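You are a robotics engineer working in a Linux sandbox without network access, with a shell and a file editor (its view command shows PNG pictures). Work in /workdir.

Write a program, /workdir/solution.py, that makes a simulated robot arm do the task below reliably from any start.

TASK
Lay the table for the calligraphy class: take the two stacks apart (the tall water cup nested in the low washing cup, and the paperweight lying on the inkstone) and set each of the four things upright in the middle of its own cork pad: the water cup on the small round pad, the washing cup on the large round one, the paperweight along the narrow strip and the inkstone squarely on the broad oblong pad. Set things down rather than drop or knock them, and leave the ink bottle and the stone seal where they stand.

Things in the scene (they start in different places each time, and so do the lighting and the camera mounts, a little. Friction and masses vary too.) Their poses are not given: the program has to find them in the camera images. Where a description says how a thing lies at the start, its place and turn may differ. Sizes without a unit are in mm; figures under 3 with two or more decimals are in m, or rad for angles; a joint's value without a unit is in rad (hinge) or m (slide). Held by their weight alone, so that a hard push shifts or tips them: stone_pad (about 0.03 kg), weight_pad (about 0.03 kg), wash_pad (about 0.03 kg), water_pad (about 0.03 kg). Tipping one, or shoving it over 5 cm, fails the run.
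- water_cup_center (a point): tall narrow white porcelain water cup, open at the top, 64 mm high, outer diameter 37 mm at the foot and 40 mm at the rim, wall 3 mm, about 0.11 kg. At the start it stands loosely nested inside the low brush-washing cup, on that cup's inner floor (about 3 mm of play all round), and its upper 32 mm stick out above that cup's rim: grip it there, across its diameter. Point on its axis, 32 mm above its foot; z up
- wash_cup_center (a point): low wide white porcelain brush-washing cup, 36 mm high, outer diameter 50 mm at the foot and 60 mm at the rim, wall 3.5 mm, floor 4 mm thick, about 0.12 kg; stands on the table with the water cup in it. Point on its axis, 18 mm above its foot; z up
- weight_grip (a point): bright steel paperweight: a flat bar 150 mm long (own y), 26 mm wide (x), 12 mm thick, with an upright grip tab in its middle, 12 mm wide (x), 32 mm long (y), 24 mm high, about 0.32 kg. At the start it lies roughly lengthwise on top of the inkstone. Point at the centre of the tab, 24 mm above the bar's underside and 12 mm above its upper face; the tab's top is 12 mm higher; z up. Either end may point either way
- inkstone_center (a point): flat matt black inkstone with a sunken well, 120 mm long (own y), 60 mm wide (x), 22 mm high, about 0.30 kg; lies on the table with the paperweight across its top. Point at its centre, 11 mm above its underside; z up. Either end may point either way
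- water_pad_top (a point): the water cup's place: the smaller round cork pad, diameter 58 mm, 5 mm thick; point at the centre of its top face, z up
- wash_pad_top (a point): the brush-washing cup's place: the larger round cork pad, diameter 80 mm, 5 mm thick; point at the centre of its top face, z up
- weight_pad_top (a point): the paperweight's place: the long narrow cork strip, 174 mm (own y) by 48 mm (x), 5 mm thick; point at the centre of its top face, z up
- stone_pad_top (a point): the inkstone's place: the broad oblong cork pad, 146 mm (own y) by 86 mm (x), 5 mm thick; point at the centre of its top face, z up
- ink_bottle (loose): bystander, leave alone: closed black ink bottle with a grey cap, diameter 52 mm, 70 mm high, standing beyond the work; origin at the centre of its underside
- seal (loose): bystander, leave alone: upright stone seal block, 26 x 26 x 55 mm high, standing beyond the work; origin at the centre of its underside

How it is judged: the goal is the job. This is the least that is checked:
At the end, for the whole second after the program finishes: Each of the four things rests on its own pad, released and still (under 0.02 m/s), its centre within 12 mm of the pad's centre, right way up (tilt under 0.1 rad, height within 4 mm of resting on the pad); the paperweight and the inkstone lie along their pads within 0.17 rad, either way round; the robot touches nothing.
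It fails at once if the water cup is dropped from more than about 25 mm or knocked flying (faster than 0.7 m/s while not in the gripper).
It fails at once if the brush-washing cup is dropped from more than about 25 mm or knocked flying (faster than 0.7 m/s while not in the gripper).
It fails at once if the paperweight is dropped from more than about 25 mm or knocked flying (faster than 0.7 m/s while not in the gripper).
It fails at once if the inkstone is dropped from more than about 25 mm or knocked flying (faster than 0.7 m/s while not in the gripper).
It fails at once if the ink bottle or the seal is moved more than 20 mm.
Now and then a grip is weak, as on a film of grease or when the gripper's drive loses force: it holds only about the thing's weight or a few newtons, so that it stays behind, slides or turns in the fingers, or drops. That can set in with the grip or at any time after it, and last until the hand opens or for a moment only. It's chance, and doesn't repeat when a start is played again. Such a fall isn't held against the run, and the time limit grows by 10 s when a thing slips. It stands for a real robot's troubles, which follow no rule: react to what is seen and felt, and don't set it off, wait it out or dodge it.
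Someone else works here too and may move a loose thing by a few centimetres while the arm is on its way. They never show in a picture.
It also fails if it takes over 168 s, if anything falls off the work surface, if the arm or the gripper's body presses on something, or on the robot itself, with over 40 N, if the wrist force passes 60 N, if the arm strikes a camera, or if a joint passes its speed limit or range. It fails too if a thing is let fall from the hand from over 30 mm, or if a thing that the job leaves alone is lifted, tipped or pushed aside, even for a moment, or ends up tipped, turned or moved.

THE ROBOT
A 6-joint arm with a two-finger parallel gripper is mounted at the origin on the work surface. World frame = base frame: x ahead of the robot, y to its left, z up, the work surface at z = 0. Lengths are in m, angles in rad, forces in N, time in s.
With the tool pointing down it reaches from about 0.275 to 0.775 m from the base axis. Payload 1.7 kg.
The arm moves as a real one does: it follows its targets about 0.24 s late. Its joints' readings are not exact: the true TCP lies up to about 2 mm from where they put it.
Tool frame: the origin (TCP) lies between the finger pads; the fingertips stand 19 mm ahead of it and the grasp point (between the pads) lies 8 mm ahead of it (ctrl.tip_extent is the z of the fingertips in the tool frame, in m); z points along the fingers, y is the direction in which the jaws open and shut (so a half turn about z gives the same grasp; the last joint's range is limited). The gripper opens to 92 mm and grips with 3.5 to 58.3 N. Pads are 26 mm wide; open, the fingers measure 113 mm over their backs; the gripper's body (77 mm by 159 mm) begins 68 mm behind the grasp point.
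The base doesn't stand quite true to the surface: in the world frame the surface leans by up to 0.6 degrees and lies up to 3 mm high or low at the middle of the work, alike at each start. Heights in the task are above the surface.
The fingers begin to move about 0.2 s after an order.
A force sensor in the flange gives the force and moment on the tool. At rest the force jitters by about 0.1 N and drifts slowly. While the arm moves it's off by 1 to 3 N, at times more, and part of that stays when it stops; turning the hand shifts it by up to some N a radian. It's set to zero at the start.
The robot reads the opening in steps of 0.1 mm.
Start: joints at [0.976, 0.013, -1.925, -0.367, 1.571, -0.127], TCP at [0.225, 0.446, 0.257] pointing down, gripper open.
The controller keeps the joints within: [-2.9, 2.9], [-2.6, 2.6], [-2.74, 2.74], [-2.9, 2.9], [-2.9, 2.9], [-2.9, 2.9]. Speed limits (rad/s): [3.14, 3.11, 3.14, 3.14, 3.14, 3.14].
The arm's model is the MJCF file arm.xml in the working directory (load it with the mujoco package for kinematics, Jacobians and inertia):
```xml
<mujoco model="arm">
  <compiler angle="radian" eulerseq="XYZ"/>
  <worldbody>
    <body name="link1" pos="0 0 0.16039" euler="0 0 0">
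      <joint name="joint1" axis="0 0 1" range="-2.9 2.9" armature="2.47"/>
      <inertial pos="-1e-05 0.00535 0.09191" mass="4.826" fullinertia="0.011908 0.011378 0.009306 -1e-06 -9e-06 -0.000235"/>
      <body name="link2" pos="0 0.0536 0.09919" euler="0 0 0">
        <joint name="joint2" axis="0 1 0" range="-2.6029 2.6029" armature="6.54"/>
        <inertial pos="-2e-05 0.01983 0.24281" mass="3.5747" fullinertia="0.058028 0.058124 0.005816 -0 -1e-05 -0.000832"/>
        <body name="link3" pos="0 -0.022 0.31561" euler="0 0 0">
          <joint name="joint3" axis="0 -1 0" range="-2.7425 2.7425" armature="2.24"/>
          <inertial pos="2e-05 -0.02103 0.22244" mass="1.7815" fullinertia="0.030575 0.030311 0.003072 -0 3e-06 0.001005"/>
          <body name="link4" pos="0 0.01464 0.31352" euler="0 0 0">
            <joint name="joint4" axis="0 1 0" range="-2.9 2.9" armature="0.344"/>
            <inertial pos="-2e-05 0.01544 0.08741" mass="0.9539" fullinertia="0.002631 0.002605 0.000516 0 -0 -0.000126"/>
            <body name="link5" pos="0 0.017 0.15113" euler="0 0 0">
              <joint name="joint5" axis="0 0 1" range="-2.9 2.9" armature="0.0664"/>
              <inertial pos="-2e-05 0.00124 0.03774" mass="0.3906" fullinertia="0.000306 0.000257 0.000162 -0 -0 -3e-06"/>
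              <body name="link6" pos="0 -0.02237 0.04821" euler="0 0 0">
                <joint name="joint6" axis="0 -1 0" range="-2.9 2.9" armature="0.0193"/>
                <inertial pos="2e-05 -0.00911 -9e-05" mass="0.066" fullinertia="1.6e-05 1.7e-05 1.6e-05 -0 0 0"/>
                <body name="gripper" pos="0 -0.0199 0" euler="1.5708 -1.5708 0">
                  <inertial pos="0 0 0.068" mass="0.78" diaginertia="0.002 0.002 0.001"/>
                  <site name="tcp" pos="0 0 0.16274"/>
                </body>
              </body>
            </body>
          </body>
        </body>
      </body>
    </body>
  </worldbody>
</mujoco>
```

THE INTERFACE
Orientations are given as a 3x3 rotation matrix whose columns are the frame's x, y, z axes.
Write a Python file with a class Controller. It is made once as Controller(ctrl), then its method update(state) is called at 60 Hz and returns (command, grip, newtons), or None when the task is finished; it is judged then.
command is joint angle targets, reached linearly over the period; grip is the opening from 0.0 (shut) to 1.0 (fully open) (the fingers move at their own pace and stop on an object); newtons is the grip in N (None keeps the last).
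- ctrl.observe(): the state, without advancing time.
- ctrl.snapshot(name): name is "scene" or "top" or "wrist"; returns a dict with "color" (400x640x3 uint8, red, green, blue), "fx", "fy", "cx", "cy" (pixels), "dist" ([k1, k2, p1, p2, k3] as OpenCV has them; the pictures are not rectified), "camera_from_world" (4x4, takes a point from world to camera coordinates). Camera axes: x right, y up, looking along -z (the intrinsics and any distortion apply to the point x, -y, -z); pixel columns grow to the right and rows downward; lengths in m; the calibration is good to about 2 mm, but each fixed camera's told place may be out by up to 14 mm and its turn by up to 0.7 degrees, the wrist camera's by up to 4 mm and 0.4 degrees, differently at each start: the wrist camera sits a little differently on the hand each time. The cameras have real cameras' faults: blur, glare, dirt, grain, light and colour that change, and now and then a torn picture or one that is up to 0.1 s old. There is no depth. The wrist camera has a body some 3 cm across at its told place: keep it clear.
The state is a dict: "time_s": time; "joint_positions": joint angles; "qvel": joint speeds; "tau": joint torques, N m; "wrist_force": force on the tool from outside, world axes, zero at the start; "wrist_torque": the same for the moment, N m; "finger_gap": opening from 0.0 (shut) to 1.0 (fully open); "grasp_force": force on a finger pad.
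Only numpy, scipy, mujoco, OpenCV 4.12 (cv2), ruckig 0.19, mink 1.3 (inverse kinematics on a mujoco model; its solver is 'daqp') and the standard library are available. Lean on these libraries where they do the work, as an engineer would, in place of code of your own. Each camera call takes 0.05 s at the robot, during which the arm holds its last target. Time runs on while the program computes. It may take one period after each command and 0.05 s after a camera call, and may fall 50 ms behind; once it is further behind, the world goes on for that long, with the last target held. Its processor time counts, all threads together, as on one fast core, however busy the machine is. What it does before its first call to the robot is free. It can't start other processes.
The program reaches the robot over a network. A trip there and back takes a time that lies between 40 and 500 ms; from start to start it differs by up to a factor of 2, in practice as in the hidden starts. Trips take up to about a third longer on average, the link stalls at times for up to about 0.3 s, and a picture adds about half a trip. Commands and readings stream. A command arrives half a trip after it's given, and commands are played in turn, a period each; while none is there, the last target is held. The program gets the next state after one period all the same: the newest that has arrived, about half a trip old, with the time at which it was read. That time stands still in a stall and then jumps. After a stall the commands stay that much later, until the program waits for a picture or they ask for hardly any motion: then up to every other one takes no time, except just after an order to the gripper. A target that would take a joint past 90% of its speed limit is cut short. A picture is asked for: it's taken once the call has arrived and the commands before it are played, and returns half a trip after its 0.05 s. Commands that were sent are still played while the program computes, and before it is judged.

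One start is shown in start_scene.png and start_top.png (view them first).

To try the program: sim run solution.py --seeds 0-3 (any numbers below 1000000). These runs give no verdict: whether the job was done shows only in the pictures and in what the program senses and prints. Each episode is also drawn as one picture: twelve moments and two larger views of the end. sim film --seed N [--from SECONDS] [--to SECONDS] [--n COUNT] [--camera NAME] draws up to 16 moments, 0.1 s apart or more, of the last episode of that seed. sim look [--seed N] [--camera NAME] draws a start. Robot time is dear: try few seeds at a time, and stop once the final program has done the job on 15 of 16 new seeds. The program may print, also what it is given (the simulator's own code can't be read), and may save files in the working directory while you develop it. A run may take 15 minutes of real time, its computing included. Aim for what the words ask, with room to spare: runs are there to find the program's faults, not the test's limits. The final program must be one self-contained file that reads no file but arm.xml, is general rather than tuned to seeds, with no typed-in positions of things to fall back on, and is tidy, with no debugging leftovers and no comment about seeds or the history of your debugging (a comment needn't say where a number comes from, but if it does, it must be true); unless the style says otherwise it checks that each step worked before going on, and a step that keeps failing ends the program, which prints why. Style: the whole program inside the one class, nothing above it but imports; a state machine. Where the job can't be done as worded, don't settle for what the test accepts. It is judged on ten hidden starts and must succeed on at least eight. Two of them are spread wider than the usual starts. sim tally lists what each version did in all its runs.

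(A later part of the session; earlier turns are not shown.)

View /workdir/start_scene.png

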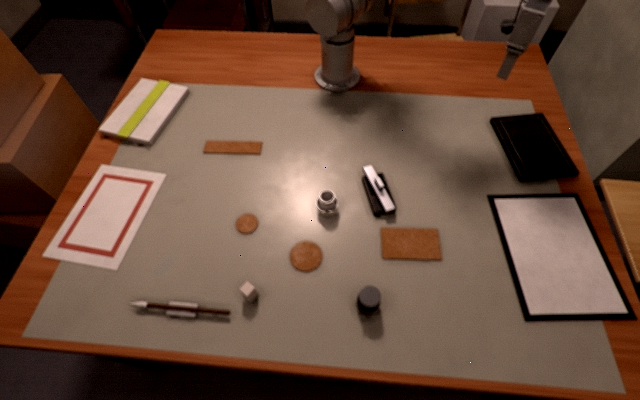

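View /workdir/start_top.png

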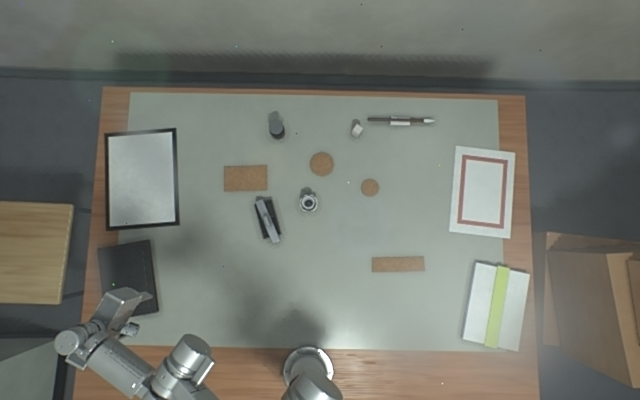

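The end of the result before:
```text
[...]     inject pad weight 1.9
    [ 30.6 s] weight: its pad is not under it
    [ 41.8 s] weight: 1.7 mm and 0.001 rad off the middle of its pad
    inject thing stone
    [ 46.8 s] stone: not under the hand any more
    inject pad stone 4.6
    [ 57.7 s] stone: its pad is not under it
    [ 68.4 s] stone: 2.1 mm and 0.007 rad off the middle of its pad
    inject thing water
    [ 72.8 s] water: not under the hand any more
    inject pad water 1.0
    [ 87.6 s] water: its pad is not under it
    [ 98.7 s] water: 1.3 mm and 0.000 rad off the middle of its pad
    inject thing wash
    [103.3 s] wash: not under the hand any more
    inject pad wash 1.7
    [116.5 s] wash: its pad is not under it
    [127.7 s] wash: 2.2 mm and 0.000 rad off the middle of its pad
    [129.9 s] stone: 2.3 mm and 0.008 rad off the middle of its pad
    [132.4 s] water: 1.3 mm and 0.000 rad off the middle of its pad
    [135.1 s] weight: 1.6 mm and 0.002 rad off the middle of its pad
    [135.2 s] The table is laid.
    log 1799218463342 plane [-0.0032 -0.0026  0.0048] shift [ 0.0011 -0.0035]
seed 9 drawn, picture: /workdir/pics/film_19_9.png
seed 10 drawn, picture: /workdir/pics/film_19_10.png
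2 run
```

```bash
cd /workdir; cat > inject2.txt <<'E'
    inj=set();t=None
    def state_carry(s):
        if s.name not in s.inj and s.name!='water':
            s.inj.add(s.name)
            g=s.route.goal;v=s.route.via;st=s.hand
            mid=s.curve(st,v,g,.5);yield from s.move(mid,.15,via=(st+v)/2)
            ob=s.neighbours()
            if (np.linalg.norm(ob[:,:2]-mid[:2],axis=1)-ob[:,2]).min()>.085:
                yield from s.move(s.at_height(mid,s.surface(mid)+.018+s.hang()),.05);yield from s.wait(.5)
                s.opening=s.thing.width+.012;yield from s.wait(.5);print('inject drop',s.name)
                yield from s.move(mid,.1);s.opening=0.;yield from s.wait(.15)
            s.route.via=(v+g)/2
        return (yield from super().state_carry())
E
cat solution.py devtail.txt inject2.txt > dev.py; sim run dev.py --seeds 13-14
```

```text
seed 13: ran (128.61 s, 1.97 s of it while the program computed)
  peaks (forces smoothed over 0.04 s; joint_speed as a share of its limit): {'wrist_N': 16.15, 'joint_speed': 0.48}; upsets: ['water_pad was moved 32 mm at 6.2 s']
  printed:
    inject drop weight
    [ 26.0 s] weight: fell out of the fingers
    [ 44.6 s] weight: 1.3 mm and 0.001 rad off the middle of its pad
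    [ 50.6 s] water: the grip is weak
    [ 69.6 s] water: 0.3 mm and 0.000 rad off the middle of its pad
    [ 88.9 s] stone: 0.9 mm and 0.000 rad off the middle of its pad
    inject drop wash
    [101.5 s] wash: fell out of the fingers
    [120.5 s] wash: 1.8 mm and 0.000 rad off the middle of its pad
    [122.0 s] water: 0.3 mm and 0.000 rad off the middle of its pad
    [124.9 s] stone: 0.9 mm and 0.001 rad off the middle of its pad
    [127.0 s] weight: 1.4 mm and 0.002 rad off the middle of its pad
    [127.1 s] The table is laid.
    log 1799218602193 plane [-0.0014 -0.0004  0.0011] shift [-0.0015  0.0021]
seed 14: ran (107.41 s, 1.69 s of it while the program computed)
  peaks (forces smoothed over 0.04 s; joint_speed as a share of its limit): {'wrist_N': 14.19, 'joint_speed': 0.65}
  printed:
    [ 29.7 s] weight: 1.6 mm and 0.003 rad off the middle of its pad
    inject drop stone
    [ 42.0 s] stone: fell out of the fingers
    [ 59.9 s] stone: 1.7 mm and 0.000 rad off the middle of its pad
    [ 78.1 s] water: 0.5 mm and 0.000 rad off the middle of its pad
    [ 99.4 s] wash: 1.5 mm and 0.000 rad off the middle of its pad
    [101.7 s] stone: 1.7 mm and 0.000 rad off the middle of its pad
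    [103.3 s] water: 0.3 mm and 0.000 rad off the middle of its pad
    [105.7 s] weight: 1.9 mm and 0.003 rad off the middle of its pad
    [105.8 s] The table is laid.
    log 1799218598258 plane [ 0.0008 -0.0052  0.001 ] shift [0.0007 0.    ]
seed 13 drawn, picture: /workdir/pics/film_21_13.png
seed 14 drawn, picture: /workdir/pics/film_21_14.png
2 run
```

```bash
cd /workdir; sed -n 1,420p solution.py
```

```bash
cd /workdir; sed -n 421,900p solution.py; awk 'length>120{print FILENAME":"NR": "length}' solution.py
```

View /workdir/pics/film_21_13.png

```text
import itertools
from collections import Counter, deque
from types import SimpleNamespace

import cv2
import mink
import mujoco
import numpy as np
import ruckig
from scipy import fft
from scipy.optimize import least_squares


class Controller:
    """Takes two stacks apart and sets each of the four things on its cork pad.

    A state machine. Each state_* method is a generator that yields once per control period
    and returns the name of the next state:

        survey -> measure_pads -> choose -> locate -> reach -> grasp -> lift -> carry
               -> aim -> set_down -> release -> check -> choose ... -> inspect -> done

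    put_back and recover deal with slips, search and find_pad with what is not where it
    was; a step that keeps failing leads to give_up.

    A pose is (x, y, z, yaw). For the hand it is the TCP, pointing down, and the heading of
    the tool's x axis; for a thing it is the middle of its underside and the heading of its
    long side. Lengths are in m.
    """

    PERIOD = 1 / 60
    FULL_OPENING = 0.092
    REACH = (0.31, 0.75)  # from the base axis, comfortably; a grip may be 25 mm beyond
    WRIST_TURN = 1.9  # the hand's heading stays this close to the arm's
    LOOK_HEIGHT = 0.135  # of the TCP; the fingertips then clear everything on the table
    CARRY_HEIGHT = 0.038  # of a carried thing's underside, unless something is in the way
    PAD_HEIGHT = 0.005
    FIRM_GRIP, LIGHT_GRIP = 25.0, 12.0
    TRIES = 4
    MAX_SAG = 0.0085  # a thing that has slid further down the fingers is gripped afresh
    LATE = 148.0  # s; after this nothing is begun that could be left undone

    # size: radius or half sides; tips: fingertips' height over the underside when gripped;
    # width: between the jaws; under: the thing it starts on and its height there; load: N.
    THINGS = {
        "weight": SimpleNamespace(size=(0.075, 0.013), height=0.036, tips=0.019, width=0.012,
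                                  opening=0.042, under=("stone", 0.022), load=3.1),
        "stone": SimpleNamespace(size=(0.060, 0.030), height=0.022, tips=0.008, width=0.060,
                                 opening=0.078, under=None, load=2.9),
        "water": SimpleNamespace(size=(0.020,), height=0.064, tips=0.040, width=0.039,
                                 opening=0.068, under=("wash", 0.004), load=1.1),
        "wash": SimpleNamespace(size=(0.030,), height=0.036, tips=0.013, width=0.059,
                                opening=0.084, under=None, load=1.2),
    }
    PADS = ("stone_pad", "weight_pad", "wash_pad", "water_pad")

    # Kinds of edge: outward change in (brightness, warmth), and the slope that counts as faint.
    EDGES = {"cork": ((0, -1), 0.02), "dark": ((1, 0), 0.04), "slate": ((0.8, 1), 0.05), "bright": ((-1, 0), 0.012),
             "hollow": ((1, 0), 0.012), "steel": ((1, 1.5), 0.015)}
    # Edge models, each a list of outlines: (kind, height, radius or half sides, share of the score).
    MODELS = {
        "weight": [("steel", 0.012, (0.075, 0.013), 0.7), ("steel", 0.036, (0.016, 0.006), 0.3)],
        "stone": [("slate", 0.022, (0.060, 0.030), 0.7), ("hollow", 0.022, (0.054, 0.024), 0.3)],
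        "water": [("bright", 0.064, (0.0196,), 0.35), ("hollow", 0.064, (0.0166,), 0.35),
                  ("hollow", 0.004, (0.0154,), 0.3)],
        "wash": [("bright", 0.036, (0.0295,), 0.35), ("hollow", 0.036, (0.026,), 0.35),
                 ("hollow", 0.004, (0.022,), 0.3)],
        "weight_pad": [("cork", 0.005, (0.087, 0.024), 1.0)],
        "stone_pad": [("cork", 0.005, (0.073, 0.043), 1.0)],
        "water_pad": [("cork", 0.005, (0.029,), 1.0)],
        "wash_pad": [("cork", 0.005, (0.040,), 1.0)],
    }
    # How the two stacks and the bystanders look from the fixed cameras.
    FAR_MODELS = {
        "weight": [("steel", 0.034, (0.075, 0.013), 0.5), ("dark", 0.016, (0.060, 0.032), 0.5)],
        "water": [("bright", 0.068, (0.022,), 0.3), ("hollow", 0.068, (0.015,), 0.4),
                  ("steel", 0.036, (0.031,), 0.3)],
        "bottle": [("dark", 0.045, (0.026,), 0.5), ("dark", 0.020, (0.026,), 0.5)],
        "seal": [("bright", 0.055, (0.013, 0.013), 1.0)],
    }
    BYSTANDERS = {"bottle": (0.034, 0.070), "seal": (0.027, 0.055)}  # radius to keep out of, height
    AREA_CENTRE, AREA_REACH = np.array([0.53, 0.0]), (0.33, 0.46)  # searched in the fixed cameras

    def __init__(self, ctrl):
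        cv2.setNumThreads(1)
        model = mujoco.MjModel.from_xml_path("arm.xml")
        self.commanded, self.measured = mink.Configuration(model), mink.Configuration(model)
        self.tcp_task = mink.FrameTask("tcp", "site", position_cost=1.0, orientation_cost=1.0)
        self.ctrl = ctrl
        self.state = ctrl.observe()
        self.commanded.update(self.state["joint_positions"])
        self.hand = self.measured_hand(self.state)
        self.home = self.hand.copy()
        camera = np.linalg.inv(ctrl.snapshot("wrist")["camera_from_world"])
        tool = self.measured.get_transform_frame_to_world("tcp", "site").as_matrix()
        self.camera_mount = (np.linalg.inv(tool) @ camera)[:3, 3]
        self.view = None  # the latest wrist picture
        self.opening, self.newtons = self.FULL_OPENING, self.FIRM_GRIP
        self.lifts = deque(maxlen=6)  # the latest upward forces on the tool

        self.poses = {}  # of things and pads, as last seen
        self.bystanders = []  # discs: x, y, radius, height
        self.plane = np.zeros(3)  # the surface: z = plane . (1, x, y)
        self.camera_shift = np.zeros(2)  # correction to the wrist camera's place, along and across the hand
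        self.doubted = {}  # poses that a close look failed to confirm
        self.stacked, self.placed, self.inspected = {"weight", "water"}, set(), set()
        self.name = None  # the thing being moved
        self.sag = 0.0  # how far it may have slid down the fingers
        self.last_held = self.state  # the latest state with the thing in the fingers
        self.landing = None  # the hand's pose in which it should come to rest
        self.route = None
        self.setbacks, self.trouble = Counter(), ""
        self.steps = self.state_survey()

    def update(self, state):
        self.state = state
        self.lifts.append(state["wrist_force"][2])
        if self.name and not self.lost():
            self.last_held = state
        while self.steps is not None:
            try:
                next(self.steps)
                return self.commanded.q, self.opening / self.FULL_OPENING, self.newtons
            except StopIteration as end:
                self.enter(end.value)
        return None

    def enter(self, state):
        self.steps = None if state == "done" else getattr(self, "state_" + state)()

    def setback(self, reason, state):
        """Count a failed step: the state to go on with, or give_up if it keeps failing."""
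        self.trouble = f"{self.name}: {reason}" if self.name else reason
        self.setbacks[self.trouble] += 1
        self.report(self.trouble)
        return state if self.setbacks[self.trouble] < self.TRIES else "give_up"

    def report(self, text):
        print(f"[{self.state['time_s']:5.1f} s] {text}")

    @property
    def thing(self):
        return self.THINGS[self.name]

    # ------------------------------------------------------------------ states

    def state_survey(self):
        """Find everything roughly in a fixed camera, changing camera on each new try."""
        yield from self.withdraw()
        view = self.make_view(self.ctrl.snapshot(("top", "scene")[self.setbacks.total() % 2]))
        self.poses, self.bystanders = {}, []
        for name in self.PADS:
            self.poses[name] = self.candidates(view, self.MODELS[name], self.obstacles())[0]
        for name in ("weight", "water"):
            below, height = self.THINGS[name].under
            self.poses[below] = self.candidates(view, self.FAR_MODELS[name], self.obstacles())[0]
            self.poses[name] = self.poses[below] + (0, 0, height, 0)
        for name, bulk in self.BYSTANDERS.items():
            likely = self.candidates(view, self.FAR_MODELS[name], self.obstacles(), prefer_far=True)
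            self.bystanders += [(*pose[:2], *bulk) for pose in likely]
        return "measure_pads"

    def state_measure_pads(self):
        """Look at each pad closely; this also calibrates the wrist camera and finds the surface."""
        self.camera_shift, shift = np.zeros(2), None
        sightings = {}
        for name in sorted(self.PADS, key=lambda pad: -self.bearing(self.poses[pad])):
            pose, yaws = self.poses[name], [self.bearing(self.poses[name])]
            if self.is_long(name):
                yaws = [self.hand_yaw(pose, pose[3] + np.pi / 2)]
            elif shift is None:
                yaws = yaws[0] + np.array([1.2, 0, -1.2]) * np.copysign(1, self.hand[3] - yaws[0])
            spots = []
            for yaw in yaws:
                yield from self.travel(self.look_pose(name, pose, yaw))
                pose = yield from self.sight(name, pose, 0.07, [0.0], 0.4, height_play=0.01)
                if pose is None:
                    return self.setback(f"{name} is not where the fixed camera showed it", "survey")
                sightings[name] = pose, yaw
                spots.extend(pose[:2])
            if len(yaws) > 1:  # each spot is the true place less the camera's shift, turned with the hand
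                rows = np.vstack([np.c_[np.eye(2), -self.turn(yaw)] for yaw in yaws])
                answer = np.linalg.lstsq(rows, spots, rcond=None)[0]
                if np.abs(rows @ answer - spots).max() < 0.0012:
                    shift = answer[2:]
        if shift is None:
            return self.setback("the looks at the round pads disagree", "measure_pads")

        self.camera_shift = shift
        exact = np.array([pose + (*self.turn(yaw) @ shift, 0, 0) for pose, yaw in sightings.values()])
        drift = np.median(exact[:, :2] - [self.poses[name][:2] for name in sightings], axis=0)
        # A weak pull towards level keeps the fit sound when the pads lie in a row.
        rows = np.vstack([np.c_[np.ones(4), exact[:, :2]], [[0, 0.15, 0], [0, 0, 0.15]]])
        self.plane = np.linalg.lstsq(rows, np.r_[exact[:, 2], 0, 0], rcond=None)[0]
        self.bystanders = [(x + drift[0], y + drift[1], *bulk) for x, y, *bulk in self.bystanders]
        for name in self.THINGS:
            self.poses[name] = self.poses[name] + (*drift, self.surface(self.poses[name]), 0)
        for name, pose in zip(sightings, exact):
            self.poses[name] = np.r_[pose[:2], self.surface(pose), pose[3]]
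        return "choose"

    def state_choose(self):
        """Take the nearest thing that has nothing lying on it."""
        yield
        covered = [self.THINGS[name].under[0] for name in self.stacked]
        free = [name for name in self.THINGS if name not in self.placed and name not in covered]
        if not free:
            return "inspect"
        self.name = min(free, key=lambda name: np.linalg.norm(self.poses[name][:2] - self.hand[:2]))
        return "locate"

    def state_locate(self):
        """Look down on the thing from a safe height, again if the first look was not square on."""
        for _ in range(2):
            guess = self.poses[self.name]
            yield from self.travel(self.look_pose(self.name, guess, self.grip_yaw(guess)))
            if not (yield from self.sight_thing(0.06, 0.6)):
                return self.setback("not seen where it was", "search")
            change = self.poses[self.name] - guess
            if np.linalg.norm(change[:2]) < 0.015 and abs(change[3]) < 0.25:
                break
        return "reach"

    def state_search(self):
        """Look for the thing over a wider patch, then wherever the fixed cameras suggest."""
        if (yield from self.look_around(self.poses[self.name])):
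            return "locate"
        yield from self.withdraw()
        edges = self.FAR_MODELS.get(self.name) or self.MODELS[self.name]
        taken = self.neighbours()
        views = [self.make_view(self.ctrl.snapshot(camera)) for camera in ("top", "scene")]
        for pair in zip(*(self.candidates(view, edges, taken) for view in views)):
            for guess in pair:
                if (yield from self.look_around(guess)):
                    return "locate"
        self.trouble = f"{self.name}: not found standing upright anywhere"
        return "give_up"

    def state_reach(self):
        """Bring the open fingers just over the thing, see that it is still there, and lower them round it."""
        pose = self.poses[self.name]
        if not self.REACH[0] - 0.025 < np.linalg.norm(pose[:2]) < self.REACH[1] + 0.025:
            self.trouble = f"{self.name}: out of reach"
            return "give_up"
        grip = np.r_[pose[:2], pose[2] + self.hang(), self.grip_yaw(pose)]
        over = self.at_height(grip, grip[2] + self.grip_depth() + 0.012)
        if np.linalg.norm(grip[:2] - self.hand[:2]) > 0.07 or abs(grip[3] - self.hand[3]) > 0.35:
            yield from self.travel(self.at_height(grip, self.hand[2]))
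        self.opening = self.thing.opening
        yield from self.move(over, 0.2, via=self.at_height(grip, self.hand[2]))
        yield from self.look()
        if not self.still_there(self.view, self.name):
            return self.setback("not under the hand any more", "locate")
        blocked = self.pressing(8.0)
        yield from self.move(grip, 0.04, stop=blocked)
        yield from self.settle(stop=blocked)
        if blocked():
            yield from self.move(over, 0.1)
            return self.setback("the fingers met something on the way down", "locate")
        return "grasp"

    def state_grasp(self):
        """Close the fingers and check the width and the force of the grip."""
        self.opening, self.newtons = 0.0, self.FIRM_GRIP
        yield from self.wait(2.5, until=lambda: not self.weak())
        yield from self.wait(0.25)
        if abs(self.gap() - self.thing.width) > 0.004:
            return self.setback("the grip is of the wrong width", "recover")
        if self.weak():
            return self.setback("the grip is weak", "recover")
        return "lift"

    def state_lift(self):
        """Raise the thing to the height of its route and see that it came along."""
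        self.landing = self.hand
        self.route = self.plan_route()
        yield from self.move(self.at_height(self.hand, self.route.goal[2]), 0.08, stop=self.weak)
        yield from self.check_hold()
        if self.lost():
            return self.setback("slipped out of the fingers", "recover")
        if self.weak() or self.hand[2] < self.route.goal[2] - 0.001:
            return self.setback("the grip weakened", "put_back")
        if self.sag > self.MAX_SAG:
            if self.setbacks[f"{self.name}: slid or turned in the fingers"] == 0:
                return self.setback("slid or turned in the fingers", "put_back")
            # A fresh grip looks no better: go on, with room for the thing to hang low.
            self.route.goal[2] = self.route.via[2] = self.hand[2] + self.sag
            yield from self.move(self.at_height(self.hand, self.route.goal[2]), 0.08, stop=self.lost)
        self.stacked.discard(self.name)
        return "carry"

    def state_put_back(self):
        """Set an insecurely held thing down where it came from, to grip it afresh."""
        self.sag = self.grip_depth()
        yield from self.lower()
        return "recover"

    def state_recover(self):
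        """Let go and look for the thing again."""
        if not (yield from self.let_go()):
            return self.setback("the fingers did not open", "recover")
        place = self.poses[self.name][:2]
        if np.linalg.norm(place - self.poses[self.name + "_pad"][:2]) < 0.012:
            return "check"
        return "locate" if np.linalg.norm(place - self.hand[:2]) < 0.01 else "search"

    def state_carry(self):
        """Follow the route to the pad, stopping if the thing falls."""
        speed = 0.25 if self.is_long(self.name) else 0.15  # a cup that falls at speed would topple
        yield from self.move(self.route.goal, speed, via=self.route.via, stop=self.lost)
        return self.dropped() if self.lost() else "aim"

    def state_aim(self):
        """Just over the pad, see how the thing sits in the hand and whether the pad is still there.

        At this height the fingers clear the thing if it has fallen, and it can no longer fall out of them.
        """
        self.landing = self.landing_pose(self.hand[3])
        yield from self.move(self.landing + (0, 0, self.grip_depth(), 0), 0.1, stop=self.lost)
        yield from self.check_hold()
        if self.lost():
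            return self.dropped()
        if not self.still_there(self.hide(self.view, self.hull(self.held_pose())), self.name + "_pad"):
            return self.setback("its pad is not under it", "find_pad")
        return "set_down"

    def state_find_pad(self):
        """Stand off to one side, so that the held thing doesn't hide its pad, and find the pad anew."""
        name = self.name + "_pad"
        pad = self.poses[name]
        height = pad[2] + self.obstacles()[:, 3].max() + 0.03 + self.hang()
        side = (-1) ** self.setbacks[self.trouble]
        yield from self.move(self.at_height(self.hand, height), 0.15, stop=self.lost)
        aside = np.r_[pad[:2] - self.turn(self.hand[3]) @ (0.05, 0.08 * side), height, self.hand[3]]
        yield from self.move(self.within_reach(aside), 0.2, stop=self.lost)
        yield from self.look()
        if self.lost():
            return self.dropped()
        if not self.sight_pad(self.held_pose(), 0.08):
            return self.setback("its pad is nowhere near", "find_pad")
        self.route = self.plan_route()
        return "carry"

    def state_set_down(self):
        """Lower the thing until the pad is felt to bear it."""
        touched = yield from self.lower()
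        if self.lost():
            return self.dropped()
        if not touched:
            self.report(f"{self.name}: down on its pad, but no firm contact felt")
        self.poses[self.name] = self.poses[self.name + "_pad"] + (0, 0, self.PAD_HEIGHT, 0)
        return "release"

    def state_release(self):
        if not (yield from self.let_go()):
            return self.setback("the fingers did not open", "release")
        return "check"

    def state_check(self):
        """See that the thing stands in the middle of its pad; if not, it is picked up again."""
        self.placed.discard(self.name)
        guess = self.poses[self.name]
        turn = np.clip(self.hand[3] - self.bearing(self.hand), -1.5, 1.5)
        yaw = self.hand_yaw(guess, guess[3]) if self.is_long(self.name) else self.bearing(guess) + turn
        yield from self.travel(self.look_pose(self.name, guess, yaw))
        if not (yield from self.sight_thing(0.05, 0.4)):
            return self.setback("not seen on its pad", "search")
        if not self.sight_pad(self.poses[self.name], 0.06):
            return self.setback("its pad is not seen round it", "locate")
        error = self.poses[self.name] - self.poses[self.name + "_pad"]
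        offset, skew = np.linalg.norm(error[:2]), abs(self.wrap(error[3])) if self.is_long(self.name) else 0.0
        self.report(f"{self.name}: {1000 * offset:.1f} mm and {skew:.3f} rad off the middle of its pad")
        if offset > 0.006 or skew > 0.07:
            if self.state["time_s"] > self.LATE:
                self.trouble = f"{self.name}: badly placed, with no time left to set it right"
                return "give_up"
            return self.setback("badly placed", "locate")
        self.placed.add(self.name)
        self.inspected.add(self.name)
        return "choose"

    def state_inspect(self):
        """Go round all the things once more, as they may have been moved since they were placed."""
        waiting = self.placed - self.inspected
        if waiting and self.state["time_s"] < self.LATE:
            self.name = min(waiting, key=lambda name: np.linalg.norm(self.poses[name][:2] - self.hand[:2]))
            return "check"
        yield from self.settle()
        self.report("The table is laid." + (f" No time for a second look at: {', '.join(waiting)}." if waiting else ""))
        return "done"

    def state_give_up(self):
        """Stop, after setting down whatever is in the hand, and say why."""
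        self.report(f"Giving up. {self.trouble}")
        if self.opening == 0.0:
            if not self.lost():
                self.sag = self.grip_depth()
                self.landing = self.at_height(self.hand, self.surface(self.hand) + self.PAD_HEIGHT + self.hang())
                yield from self.lower()
            yield from self.let_go()
        yield from self.rise()
        return "done"

    # ------------------------------------------------------------------ handling

    def gap(self):
        return self.state["finger_gap"] * self.FULL_OPENING

    def lost(self):
        return self.gap() < self.thing.width - 0.006

    def weak(self):
        return self.state["grasp_force"] < 0.6 * self.newtons

    def dropped(self):
        place = self.measured_hand(self.last_held)
        self.poses[self.name] = self.at_height(place, self.surface(place))
        return self.setback("fell out of the fingers", "recover")

    def pressing(self, newtons):
```

```text
        """A test of whether the upward force on the tool has grown by so much from now."""
        limit = np.mean(self.lifts) + newtons
        return lambda: min(self.lifts[-1], self.lifts[-2]) > limit

    def hang(self):
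        """How far the gripped thing's underside is below the TCP."""
        return self.thing.tips + self.ctrl.tip_extent

    def grip_depth(self):
        """How far down the thing the fingers reach, and so how far it can slide before it falls."""
        return self.thing.height - self.thing.tips

    def held_pose(self):
        return self.hand - (0, 0, self.hang(), 0)

    def landing_pose(self, yaw):
        """The hand's pose that puts the held thing in the middle of its pad."""
        pad = self.poses[self.name + "_pad"]
        return np.r_[pad[:2], pad[2] + self.PAD_HEIGHT + self.hang(), yaw]

    def lower(self):
        """Lower the held thing at the landing pose until it is felt to rest; whether it was.

        The grip is eased first, so that the thing slides in the fingers rather than being
        pressed hard while the news of the contact is still on its way.
        """
        self.newtons = self.LIGHT_GRIP
        speed = 0.007 if self.sag > self.MAX_SAG else 0.004
        near = self.at_height(self.landing, min(self.hand[2], self.landing[2] + self.sag + 0.004))
        bumped = self.pressing(self.thing.load + 4.0)
        yield from self.move(near, 0.04, stop=lambda: bumped() or self.lost())
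        yield from self.wait(0.3, until=bumped)
        resting = self.pressing(self.thing.load + 2.0)

        def touched():
            return bumped() or resting()

        yield from self.move(self.landing - (0, 0, 0.006, 0), speed, stop=lambda: touched() or self.lost())
        felt = yield from self.wait(0.8, until=touched)
        if felt:
            yield from self.move(self.at_height(self.hand, self.measured_hand(self.state)[2] + 0.001), 0.03)
        return felt

    def let_go(self):
        """Open the fingers and, once they are open, draw them up past the thing; whether they opened."""
        self.opening = self.thing.opening
        self.inspected.clear()
        opened = yield from self.wait(3.0, until=lambda: self.gap() > self.opening - 0.006)
        if opened:
            yield from self.rise()
        return opened

    # ------------------------------------------------------------------ planning

    def surface(self, pose):
        return self.plane @ (1, pose[0], pose[1])

    @staticmethod
    def bearing(pose):
        return np.arctan2(pose[1], pose[0])

    @staticmethod
    def wrap(angle):
        """An angle between undirected lines."""
        return (angle + np.pi / 2) % np.pi - np.pi / 2

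    def hand_yaw(self, place, axis):
        """The hand's heading along an axis, either way round, that needs the least turn of the wrist."""
        bearing = self.bearing(place)
        turns = self.wrap(axis - bearing) + np.array([-np.pi, 0, np.pi])
        turns = turns[np.abs(turns) < self.WRIST_TURN]
        return bearing + turns[np.abs(turns - self.hand[3] + self.bearing(self.hand)).argmin()]

    def grip_yaw(self, place):
        """The hand's heading for the thing at a place: along it, or for a cup where the fingers have room."""
        if self.is_long(self.name):
            return self.hand_yaw(place, place[3])
        others = self.neighbours()
        yaws = self.bearing(place) + np.linspace(-1.5, 1.5, 11)

        def cost(yaw):
            fingers = place[:2] + np.outer([-1, 1], self.turn(yaw)[:, 1]) * (self.thing.opening / 2 + 0.005)
            room = (np.linalg.norm(fingers[:, None] - others[:, :2], axis=2) - others[:, 2]).min()
            return 0.004 * abs(yaw - self.bearing(place)) - min(room, 0.04)

        return min(yaws, key=cost)

    def look_pose(self, name, place, yaw, height=LOOK_HEIGHT):
        """The hand's pose from which the wrist camera looks almost straight down on a thing or pad."""
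        back = 0.05 if name in self.THINGS and not self.is_long(name) else 0.018  # a cup shows its floor
        return self.within_reach(np.r_[place[:2] - back * self.turn(yaw)[:, 0], self.surface(place) + height, yaw])

    def within_reach(self, pose):
        radius = np.linalg.norm(pose[:2])
        return np.r_[pose[:2] * np.clip(radius, *self.REACH) / radius, pose[2:]]

    @staticmethod
    def at_height(pose, z):
        return np.r_[pose[:2], z, pose[3]]

    @staticmethod
    def discs(size):
        """Discs (x, y, radius) that cover a circle or, but for its very corners, an oblong."""
        if len(size) == 1:
            return np.array([[0, 0, size[0]]])
        along = np.linspace(-1, 1, int(np.ceil(size[0] / size[1])) + 1) * (size[0] - 0.8 * size[1])
        return np.c_[along, 0 * along, np.full(len(along), 1.2 * size[1])]

    def obstacles(self, leaving_out=()):
        """All that is on the table, as discs: x, y, radius and height over the surface."""
        rows = list(self.bystanders)
        for name, pose in self.poses.items():
            if name not in leaving_out:
                height = self.THINGS[name].height if name in self.THINGS else self.PAD_HEIGHT
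                for x, y, radius in self.discs(self.MODELS[name][0][2]):
                    rows.append((*pose[:2] + self.turn(pose[3]) @ (x, y), radius,
                                 pose[2] - self.surface(pose) + height))
        return np.reshape(rows, (-1, 4))

    def neighbours(self):
        """The obstacles, other than pads, that stand beside the thing rather than under it."""
        below = self.thing.under[:1] if self.name in self.stacked else ()
        return self.obstacles(leaving_out=(self.name, *self.PADS, *below))

    def plan_route(self):
        """A level curve to the pad, as low as can be and over as little as can be, in case the thing falls."""
        start = self.hand
        goal = self.landing_pose(self.grip_yaw(self.poses[self.name + "_pad"]))
        others = self.obstacles(leaving_out=(self.name, self.name + "_pad"))
        finger = self.thing.width / 2 + 0.005
        body = np.vstack([self.discs(self.thing.size), [(0, -finger, 0.014), (0, finger, 0.014)]])
        options = []
        for bend in np.linspace(-0.8, 0.8, 17):
            via = (start + goal) / 2 + bend * np.r_[self.turn(np.pi / 2) @ (goal - start)[:2], 0, 0]
            path = self.curve(start, via, goal, np.linspace(0, 1, 40)[:, None])
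            spots = np.array([pose[:2] + body[:, :2] @ self.turn(pose[3]).T for pose in path])
            room = np.linalg.norm(spots[:, :, None] - others[:, :2], axis=3) - body[:, 2:] - others[:, 2]
            height = np.max(others[(room < 0.035).any((0, 1)), 3] + 0.016, initial=self.CARRY_HEIGHT)
            length = np.linalg.norm(np.diff(path[:, :2], axis=0), axis=1).sum()
            radii = np.linalg.norm(path[:, :2], axis=1)
            beyond = np.abs(radii - np.clip(radii, *self.REACH)).mean()
            cost = length * (1 + 3 * (room < 0).any((1, 2)).mean()) + 6 * height + 1000 * beyond
            options.append((cost, via, height))
        _, via, height = min(options, key=lambda option: option[0])
        level = max(self.surface(start), self.surface(goal)) + height + self.hang()
        via[2] = goal[2] = max(level, start[2])
        return SimpleNamespace(via=via, goal=goal)

    # ------------------------------------------------------------------ motion

    def measured_hand(self, state):
        self.measured.update(state["joint_positions"])
        tool = self.measured.get_transform_frame_to_world("tcp", "site").as_matrix()
        joints = self.measured.q
        return np.r_[tool[:3, 3], joints[0] - joints[5]]

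    @staticmethod
    def tool_frame(pose):
        cos, sin = np.cos(pose[3]), np.sin(pose[3])
        return np.array([[cos, sin, 0, pose[0]], [sin, -cos, 0, pose[1]], [0, 0, -1, pose[2]], [0, 0, 0, 1]])

    def command(self, pose):
        self.hand = pose
        self.tcp_task.set_target(mink.SE3.from_matrix(self.tool_frame(pose)))
        for _ in range(2):
            step = mink.solve_ik(self.commanded, [self.tcp_task], 1.0, "daqp", damping=1e-6)
            self.commanded.integrate_inplace(step, 1.0)

    @staticmethod
    def curve(start, via, goal, share):
        return (1 - share) ** 2 * start + 2 * share * (1 - share) * via + share ** 2 * goal

    def move(self, goal, speed, via=None, stop=None):
        """Move the hand along a line, or a curve drawn towards via; brake as soon as stop() holds."""
        start = self.hand
        via = (start + goal) / 2 if via is None else via
        legs = 2 * np.array([via - start, goal - via])
        length, angle = np.linalg.norm(legs[:, :3], axis=1).max() + 1e-4, np.abs(legs[:, 3]).max() + 1e-4
        plan, now, generator = ruckig.InputParameter(1), ruckig.OutputParameter(1), ruckig.Ruckig(1, self.PERIOD)
        plan.current_position, plan.target_position = [0.0], [1.0]
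        plan.max_velocity = [min(speed / length, 1.4 / angle)]
        plan.max_acceleration = [min(max(2.5 * speed, 0.4) / length, 4.0 / angle)]
        plan.max_jerk = [8 * plan.max_acceleration[0]]
        result = ruckig.Result.Working
        while result == ruckig.Result.Working:
            if stop and stop():
                plan.control_interface = ruckig.ControlInterface.Velocity
            result = generator.update(plan, now)
            now.pass_to_input(plan)
            self.command(self.curve(start, via, goal, min(now.new_position[0], 1.0)))
            yield

    def rise(self):
        height = self.surface(self.hand) + self.LOOK_HEIGHT
        if self.hand[2] < height - 0.025:
            yield from self.move(self.at_height(self.hand, height), 0.25)

    def travel(self, goal):
        """Move the empty, open hand over everything on the table, swinging round the base."""
        yield from self.rise()
        self.opening = self.FULL_OPENING
        via = (self.hand + goal) / 2
        inner = min(np.linalg.norm(self.hand[:2]), np.linalg.norm(goal[:2]), 0.4)
        via[:2] *= max(1.0, inner / np.cos((self.bearing(goal) - self.bearing(self.hand)) / 2) / np.linalg.norm(via[:2]))
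        yield from self.move(goal, 0.4, via=via)

    def withdraw(self):
        """Take the arm out of the fixed cameras' view."""
        if np.linalg.norm(self.hand - self.home) > 0.001:
            yield from self.travel(self.home)
            yield from self.wait(0.4)

    def wait(self, seconds, until=None):
        """Hold still for so long, or until a condition holds; whether it did."""
        for _ in range(round(seconds / self.PERIOD)):
            if until and until():
                return True
            yield
        return False

    def settle(self, stop=None):
        """Wait for the readings to show that the arm has arrived."""
        def arrived():
            return np.linalg.norm((self.measured_hand(self.state) - self.hand)[:3]) < 0.001

        yield from self.wait(2.0, until=lambda: arrived() or (stop and stop()))

    # ------------------------------------------------------------------ looking

    def look(self):
        """Take a wrist picture at rest into self.view, with the fingers masked out."""
        yield from self.wait(0.45)
        for _ in range(5):
            view = self.make_view(self.ctrl.snapshot("wrist"))
            yield
            tool = self.tool_frame(self.hand)
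            if np.linalg.norm((np.linalg.inv(tool) @ view.camera)[:3, 3] - self.camera_mount) < 0.0012:
                break
            yield from self.wait(0.15)
        view.camera[:2, 3] += self.turn(self.hand[3]) @ self.camera_shift
        for side in (-1, 1):
            across = side * (self.gap() / 2 + np.array([-0.0005, 0.014]))
            box = np.array(list(itertools.product((-0.016, 0.016), across, (-0.06, 0.021))))
            view = self.hide(view, box @ tool[:3, :3].T + tool[:3, 3])
        self.view = view

    def sight(self, name, guess, reach, bases, yaw_reach, height_play=0.003):
        """The pose of a thing or pad near a guess, or None if two pictures fail to show it."""
        for _ in range(2):
            yield from self.look()
            found = self.detect(self.view, name, guess, reach, bases, yaw_reach, height_play)
            needed = 0.55 if self.is_long(name) else 0.4
            if found.seen > 0.45 and found.fit > 0.62 * found.seen and found.score > needed * found.seen:
                return found.pose
        return None

    def sight_thing(self, reach, yaw_reach):
        """Bring the pose of the standing thing up to date; whether it was seen."""
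        guess = self.poses[self.name]
        levels = [0.002, 0.022] if self.name == "weight" else [0.002]
        pose = yield from self.sight(self.name, guess, reach, self.surface(guess) + np.array(levels), yaw_reach)
        if pose is None:
            return False
        if self.name in self.stacked:
            self.poses[self.thing.under[0]][:2] = pose[:2]
        self.poses[self.name] = self.at_height(pose, self.surface(pose) + self.resting_height(pose))
        return True

    def resting_height(self, pose):
        """How high over the surface the thing stands when seen at a pose, going by what is under it."""
        if self.name == "weight" and pose[2] - self.surface(pose) > 0.012:
            return self.thing.under[1]
        if self.name == "water" and np.linalg.norm(self.poses["wash"][:2] - pose[:2]) < 0.015:
            return self.thing.under[1]
        pads = self.obstacles(leaving_out=self.THINGS)[len(self.bystanders):]
        return self.PAD_HEIGHT * (np.linalg.norm(pads[:, :2] - pose[:2], axis=1) < pads[:, 2] + 0.01).any()

    def sight_pad(self, thing_pose, reach):
        """Bring the pad's pose up to date from the latest picture, seen past its thing; whether it showed."""
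        name = self.name + "_pad"
        view, guess = self.hide(self.view, self.hull(thing_pose)), self.poses[name]
        found = self.detect(view, name, guess, reach, [guess[2]], 0.4, 0.0005)
        if found.score > 0.35:
            self.poses[name] = self.at_height(found.pose, self.surface(found.pose))
        return found.score > 0.35

    def still_there(self, view, name):
        """Whether a close view, which shows only part of a thing or pad, bears out its pose.

        A doubt is not raised twice: if a clear look has since found the same pose, that stands.
        """
        pose = self.poses[name]
        if name in self.doubted and np.linalg.norm(self.doubted.pop(name)[:2] - pose[:2]) < 0.004:
            return True
        yaws = pose[3] + (np.array([-0.02, 0, 0.02]) if self.is_long(name) else np.zeros(1))
        places, scores, _ = self.match(view, self.MODELS[name], pose[:2], 0.05, pose[2], yaws, 0.001)
        here = scores[np.linalg.norm(places - pose[:2], axis=2) < 0.0035].max()
        if here > max(0.8 * scores.max(), 0.2):
            return True
        self.doubted[name] = pose
        return False

    def check_hold(self):
        """See how far the held thing has slid down the fingers; the worst is assumed if it can't be told."""
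        pose = self.held_pose()
        for _ in range(2):
            yield from self.look()
            if self.is_long(self.name):  # its sides draw together in the picture
                found, fit, seen = self.refine(self.view, self.name, pose, 0.005, 0.0004)
                self.sag = abs(pose[2] - found[2]) if fit > 0.75 * seen else self.grip_depth()
            else:  # its rim moves up the picture
                sags = np.arange(-0.008, self.grip_depth(), 0.002)
                scores = [self.match(self.view, self.MODELS[self.name], pose[:2], 0.001, pose[2] - sag,
                                     [0.0], 0.001)[1].max() for sag in sags]
                self.sag = max(0.0, sags[np.argmax(scores)]) if max(scores) > 0.1 else self.grip_depth()
            if self.sag < self.MAX_SAG or self.lost():
                break

    def look_around(self, guess):
        """Look for the thing from higher up, turned any way; whether it was seen."""
        self.poses[self.name] = guess
        yield from self.travel(self.look_pose(self.name, guess, self.bearing(guess), 0.19))
        return (yield from self.sight_thing(0.12, np.pi / 2))

    def hull(self, pose):
        """World points whose convex hull holds the thing at a pose, with a small margin."""
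        points = self.outline(np.add(self.thing.size, 0.001), 0.002)[0] @ self.turn(pose[3]).T + pose[:2]
        top = self.MODELS[self.name][0][1]
        return np.vstack([np.c_[points, np.full(len(points), pose[2] + z)] for z in (0, top)])

    # ------------------------------------------------------------------ vision

    def make_view(self, shot):
        """Undistort a snapshot and split it into brightness, warmth and a validity mask."""
        k = np.array([[shot["fx"], 0, shot["cx"]], [0, shot["fy"], shot["cy"]], [0, 0, 1]])
        log = np.log(cv2.undistort(shot["color"], k, shot["dist"]).astype(np.float32) + 20)
        mask = np.zeros(log.shape[:2], np.float32)
        mask[5:-5, 5:-5] = 1
        return SimpleNamespace(k=k, camera=np.linalg.inv(shot["camera_from_world"]), mask=mask,
                               layers=np.dstack([log.mean(2), log[..., 0] - log[..., 2]]))

    @staticmethod
    def projection(view):
        return view.k @ np.diag([1, -1, -1]) @ np.linalg.inv(view.camera)[:3]

    def project(self, view, points):
        matrix = self.projection(view)
        pixels = points @ matrix[:, :3].T + matrix[:, 3]
        return (pixels[..., :2] / pixels[..., 2:]).astype(np.float32)

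    def hide(self, view, points):
        """A copy of the view with the convex hull of the world points masked out."""
        hull = cv2.convexHull(self.project(view, points).astype(np.int32))
        return SimpleNamespace(**{**vars(view), "mask": cv2.fillConvexPoly(view.mask.copy(), hull, 0)})

    @staticmethod
    def turn(yaw):
        return np.array([[np.cos(yaw), -np.sin(yaw)], [np.sin(yaw), np.cos(yaw)]])

    @staticmethod
    def outline(size, spacing):
        """Points, outward normals and weights along a circle (radius,) or an oblong (half sides)."""
        if len(size) == 1:
            angles = np.linspace(0, 2 * np.pi, int(2 * np.pi * size[0] / spacing), endpoint=False)
            normals = np.c_[np.cos(angles), np.sin(angles)]
            return size[0] * normals, normals, np.full(len(angles), 1 / len(angles))
        sides = []
        for axis, sign in itertools.product((0, 1), (-1, 1)):
            count = max(3, int(2 * size[1 - axis] / spacing))
            side = np.zeros((count, 5))
            side[:, axis] = sign * size[axis]
            side[:, 1 - axis] = np.linspace(-0.9, 0.9, count) * size[1 - axis]
            side[:, 2 + axis] = sign
            side[:, 4] = count ** -0.5  # short sides count for more than their length
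            sides.append(side)
        sides = np.vstack(sides)
        return sides[:, :2], sides[:, 2:4], sides[:, 4] / sides[:, 4].sum()

    def edge_field(self, view, kind, z, corner, cell, shape):
        """Edges of one kind on a level grid at height z, as complex directions of length up to 1."""
        matrix = self.projection(view)
        warp = np.c_[matrix[:, :2] * cell, matrix @ np.r_[corner, z, 1]]
        flags = cv2.INTER_LINEAR | cv2.WARP_INVERSE_MAP
        cell_pixels = cell * view.k[0, 0] / (view.camera[2, 3] - z)
        valid = cv2.warpPerspective(view.mask, warp, shape, flags=flags)
        gains, faint = self.EDGES[kind]
        field, energy = 0, faint ** 2
        for index in np.flatnonzero(gains):
            smooth = cv2.GaussianBlur(view.layers[..., index], (0, 0), 0.5 * cell_pixels)
            flat = cv2.warpPerspective(smooth, warp, shape, flags=flags, borderMode=cv2.BORDER_REPLICATE)
            slope = (cv2.Sobel(flat, -1, 1, 0) + 1j * cv2.Sobel(flat, -1, 0, 1)) * (gains[index] / 8)
            field = field + (slope ** 2 if kind == "steel" else slope)  # squared: either polarity counts
            energy = energy + np.abs(slope) ** 2
        return valid * field / (energy if kind == "steel" else np.sqrt(energy))

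    def match(self, view, edges, centre, reach, base, yaws, cell):
        """Score an edge model at every place within reach of centre: (places, scores, best yaws)."""
        half = np.ceil(np.broadcast_to(reach, 2) / cell).astype(int)
        rim = int(max(np.linalg.norm(size) for _, _, size, _ in edges) / cell) + 2
        corner = centre - (half + rim) * cell
        shape = tuple(fft.next_fast_len(n) for n in 2 * (half + rim) + 1)
        parts = [(fft.fft2(self.edge_field(view, kind, base + z, corner, cell, shape)), share,
                  2 if kind == "steel" else 1, *self.outline(size, cell)) for kind, z, size, share in edges]
        scores = []
        for yaw in yaws:
            spectrum = 0
            for field, share, power, points, normals, weights in parts:
                cells = np.rint(points @ self.turn(yaw).T / cell).astype(int) + rim
                template = np.zeros(field.shape, np.complex64)
                directions = (normals @ [1, 1j] * np.exp(1j * yaw)) ** power
                np.add.at(template, (cells[:, 1], cells[:, 0]), share * weights * directions)
                spectrum = spectrum + field * fft.fft2(template).conj()
            scores.append(fft.ifft2(spectrum).real[:2 * half[1] + 1, :2 * half[0] + 1])
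        grid = np.dstack(np.meshgrid(*(np.arange(-n, n + 1) for n in half)))
        return centre + grid * cell, np.max(scores, 0), np.asarray(yaws)[np.argmax(scores, 0)]

    def find_edges(self, view, name, pose, window):
        """Search across the model's outlines for the real edges.

        Returns a row for each visible outline point: point (2), normal (2), its height, the
        world x, y of the edge at that height, its weight and whether the edge is distinct.
        """
        rotation, eye, rows = self.turn(pose[3]), view.camera[:3, 3], []
        across = np.arange(-window, window + 1e-6, 0.00025)
        smooth = cv2.GaussianBlur(view.layers, (0, 0), 0.8)
        for kind, z, size, share in self.MODELS[name]:
            points, normals, weights = self.outline(size, 0.003)
            spots, outward = points @ rotation.T + pose[:2], normals @ rotation.T
            heights = np.full(len(points), z)
            if kind in ("cork", "slate"):  # a side that faces the camera ends at its lower edge
                heights[((eye[:2] - spots) * outward).sum(1) > 0] = 0
            profile, visible = 0, True
            for along in (-0.001, 0, 0.001):
                line = (spots + along * outward[:, ::-1] * [-1, 1])[:, None] + across[:, None] * outward[:, None]
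                level = np.broadcast_to(pose[2] + heights[:, None], line.shape[:2])
                pixels = self.project(view, np.dstack([line, level]))
                profile = profile + cv2.remap(smooth, pixels, None, cv2.INTER_LINEAR) / 3
                visible = visible & (cv2.remap(view.mask, pixels, None, cv2.INTER_LINEAR).min(1) > 0.9)
            gains, faint = self.EDGES[kind]
            slope = np.gradient(profile, axis=1) * 4 * gains
            slope = np.linalg.norm(slope, axis=2) if kind == "steel" else slope.sum(2)
            peak = (slope * np.exp(-(across / window) ** 2))[:, 1:-1].argmax(1) + 1
            before, top, after = (slope[np.arange(len(peak)), peak + i] for i in (-1, 0, 1))
            shift = across[peak] + 0.00025 * np.clip((after - before) / (2 * (2 * top - before - after) + 1e-9), -1, 1)
            rows.append(np.c_[points, normals, heights, spots + shift[:, None] * outward,
                              share * weights, top > faint][visible])
        return np.vstack(rows)

    def refine(self, view, name, pose, height_play, side_play=0.02):
        """Fit a pose (x, y, z, yaw) to the edges near it: pose, share of outline that fits, share seen."""
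        eye, start = view.camera[:3, 3], pose.copy()
        for window in (0.003, 0.002, 0.0015):
            rows = self.find_edges(view, name, pose, window)
            seen, rows = rows[:, 7].sum(), rows[rows[:, 8] > 0]
            if len(rows) < 10:
                return pose, 0.0, seen
            rays = (rows[:, 5:7] - eye[:2]) / (eye[2] - pose[2] - rows[:, 4:5])

            def misses(p):
                spots = eye[:2] + rays * (eye[2] - p[2] - rows[:, 4:5])
                local = (spots - p[:2]) @ self.turn(p[3]) - rows[:, :2]
                return (local * rows[:, 2:4]).sum(1) / 0.0005

            play = np.array([side_play, side_play, height_play, 0.3 if self.is_long(name) else 1e-4])
            step = least_squares(lambda u: np.r_[misses(start + u * play), u], (pose - start) / play,
                                 loss="soft_l1", max_nfev=12).x
            pose = start + step * play
        return pose, rows[np.abs(misses(pose)) < 1.6, 7].sum(), seen

    def detect(self, view, name, guess, reach, bases, yaw_reach, height_play=0.003):
        """The best pose of a thing or pad near a guess, with the shares of its outline fitting and seen."""
        count = int(yaw_reach / 0.035) if self.is_long(name) else 0
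        yaws = guess[3] + 0.035 * np.arange(-count, count + 1)
        cell = 0.0015 if count else 0.001
        rough = []
        for base in bases:
            rough += self.peaks(*self.match(view, self.MODELS[name], guess[:2], reach, base, yaws, cell),
                                base, 3, 0.004)
        rough.sort(key=lambda peak: -peak[0])
        found = []
solution.py:624: 121
```

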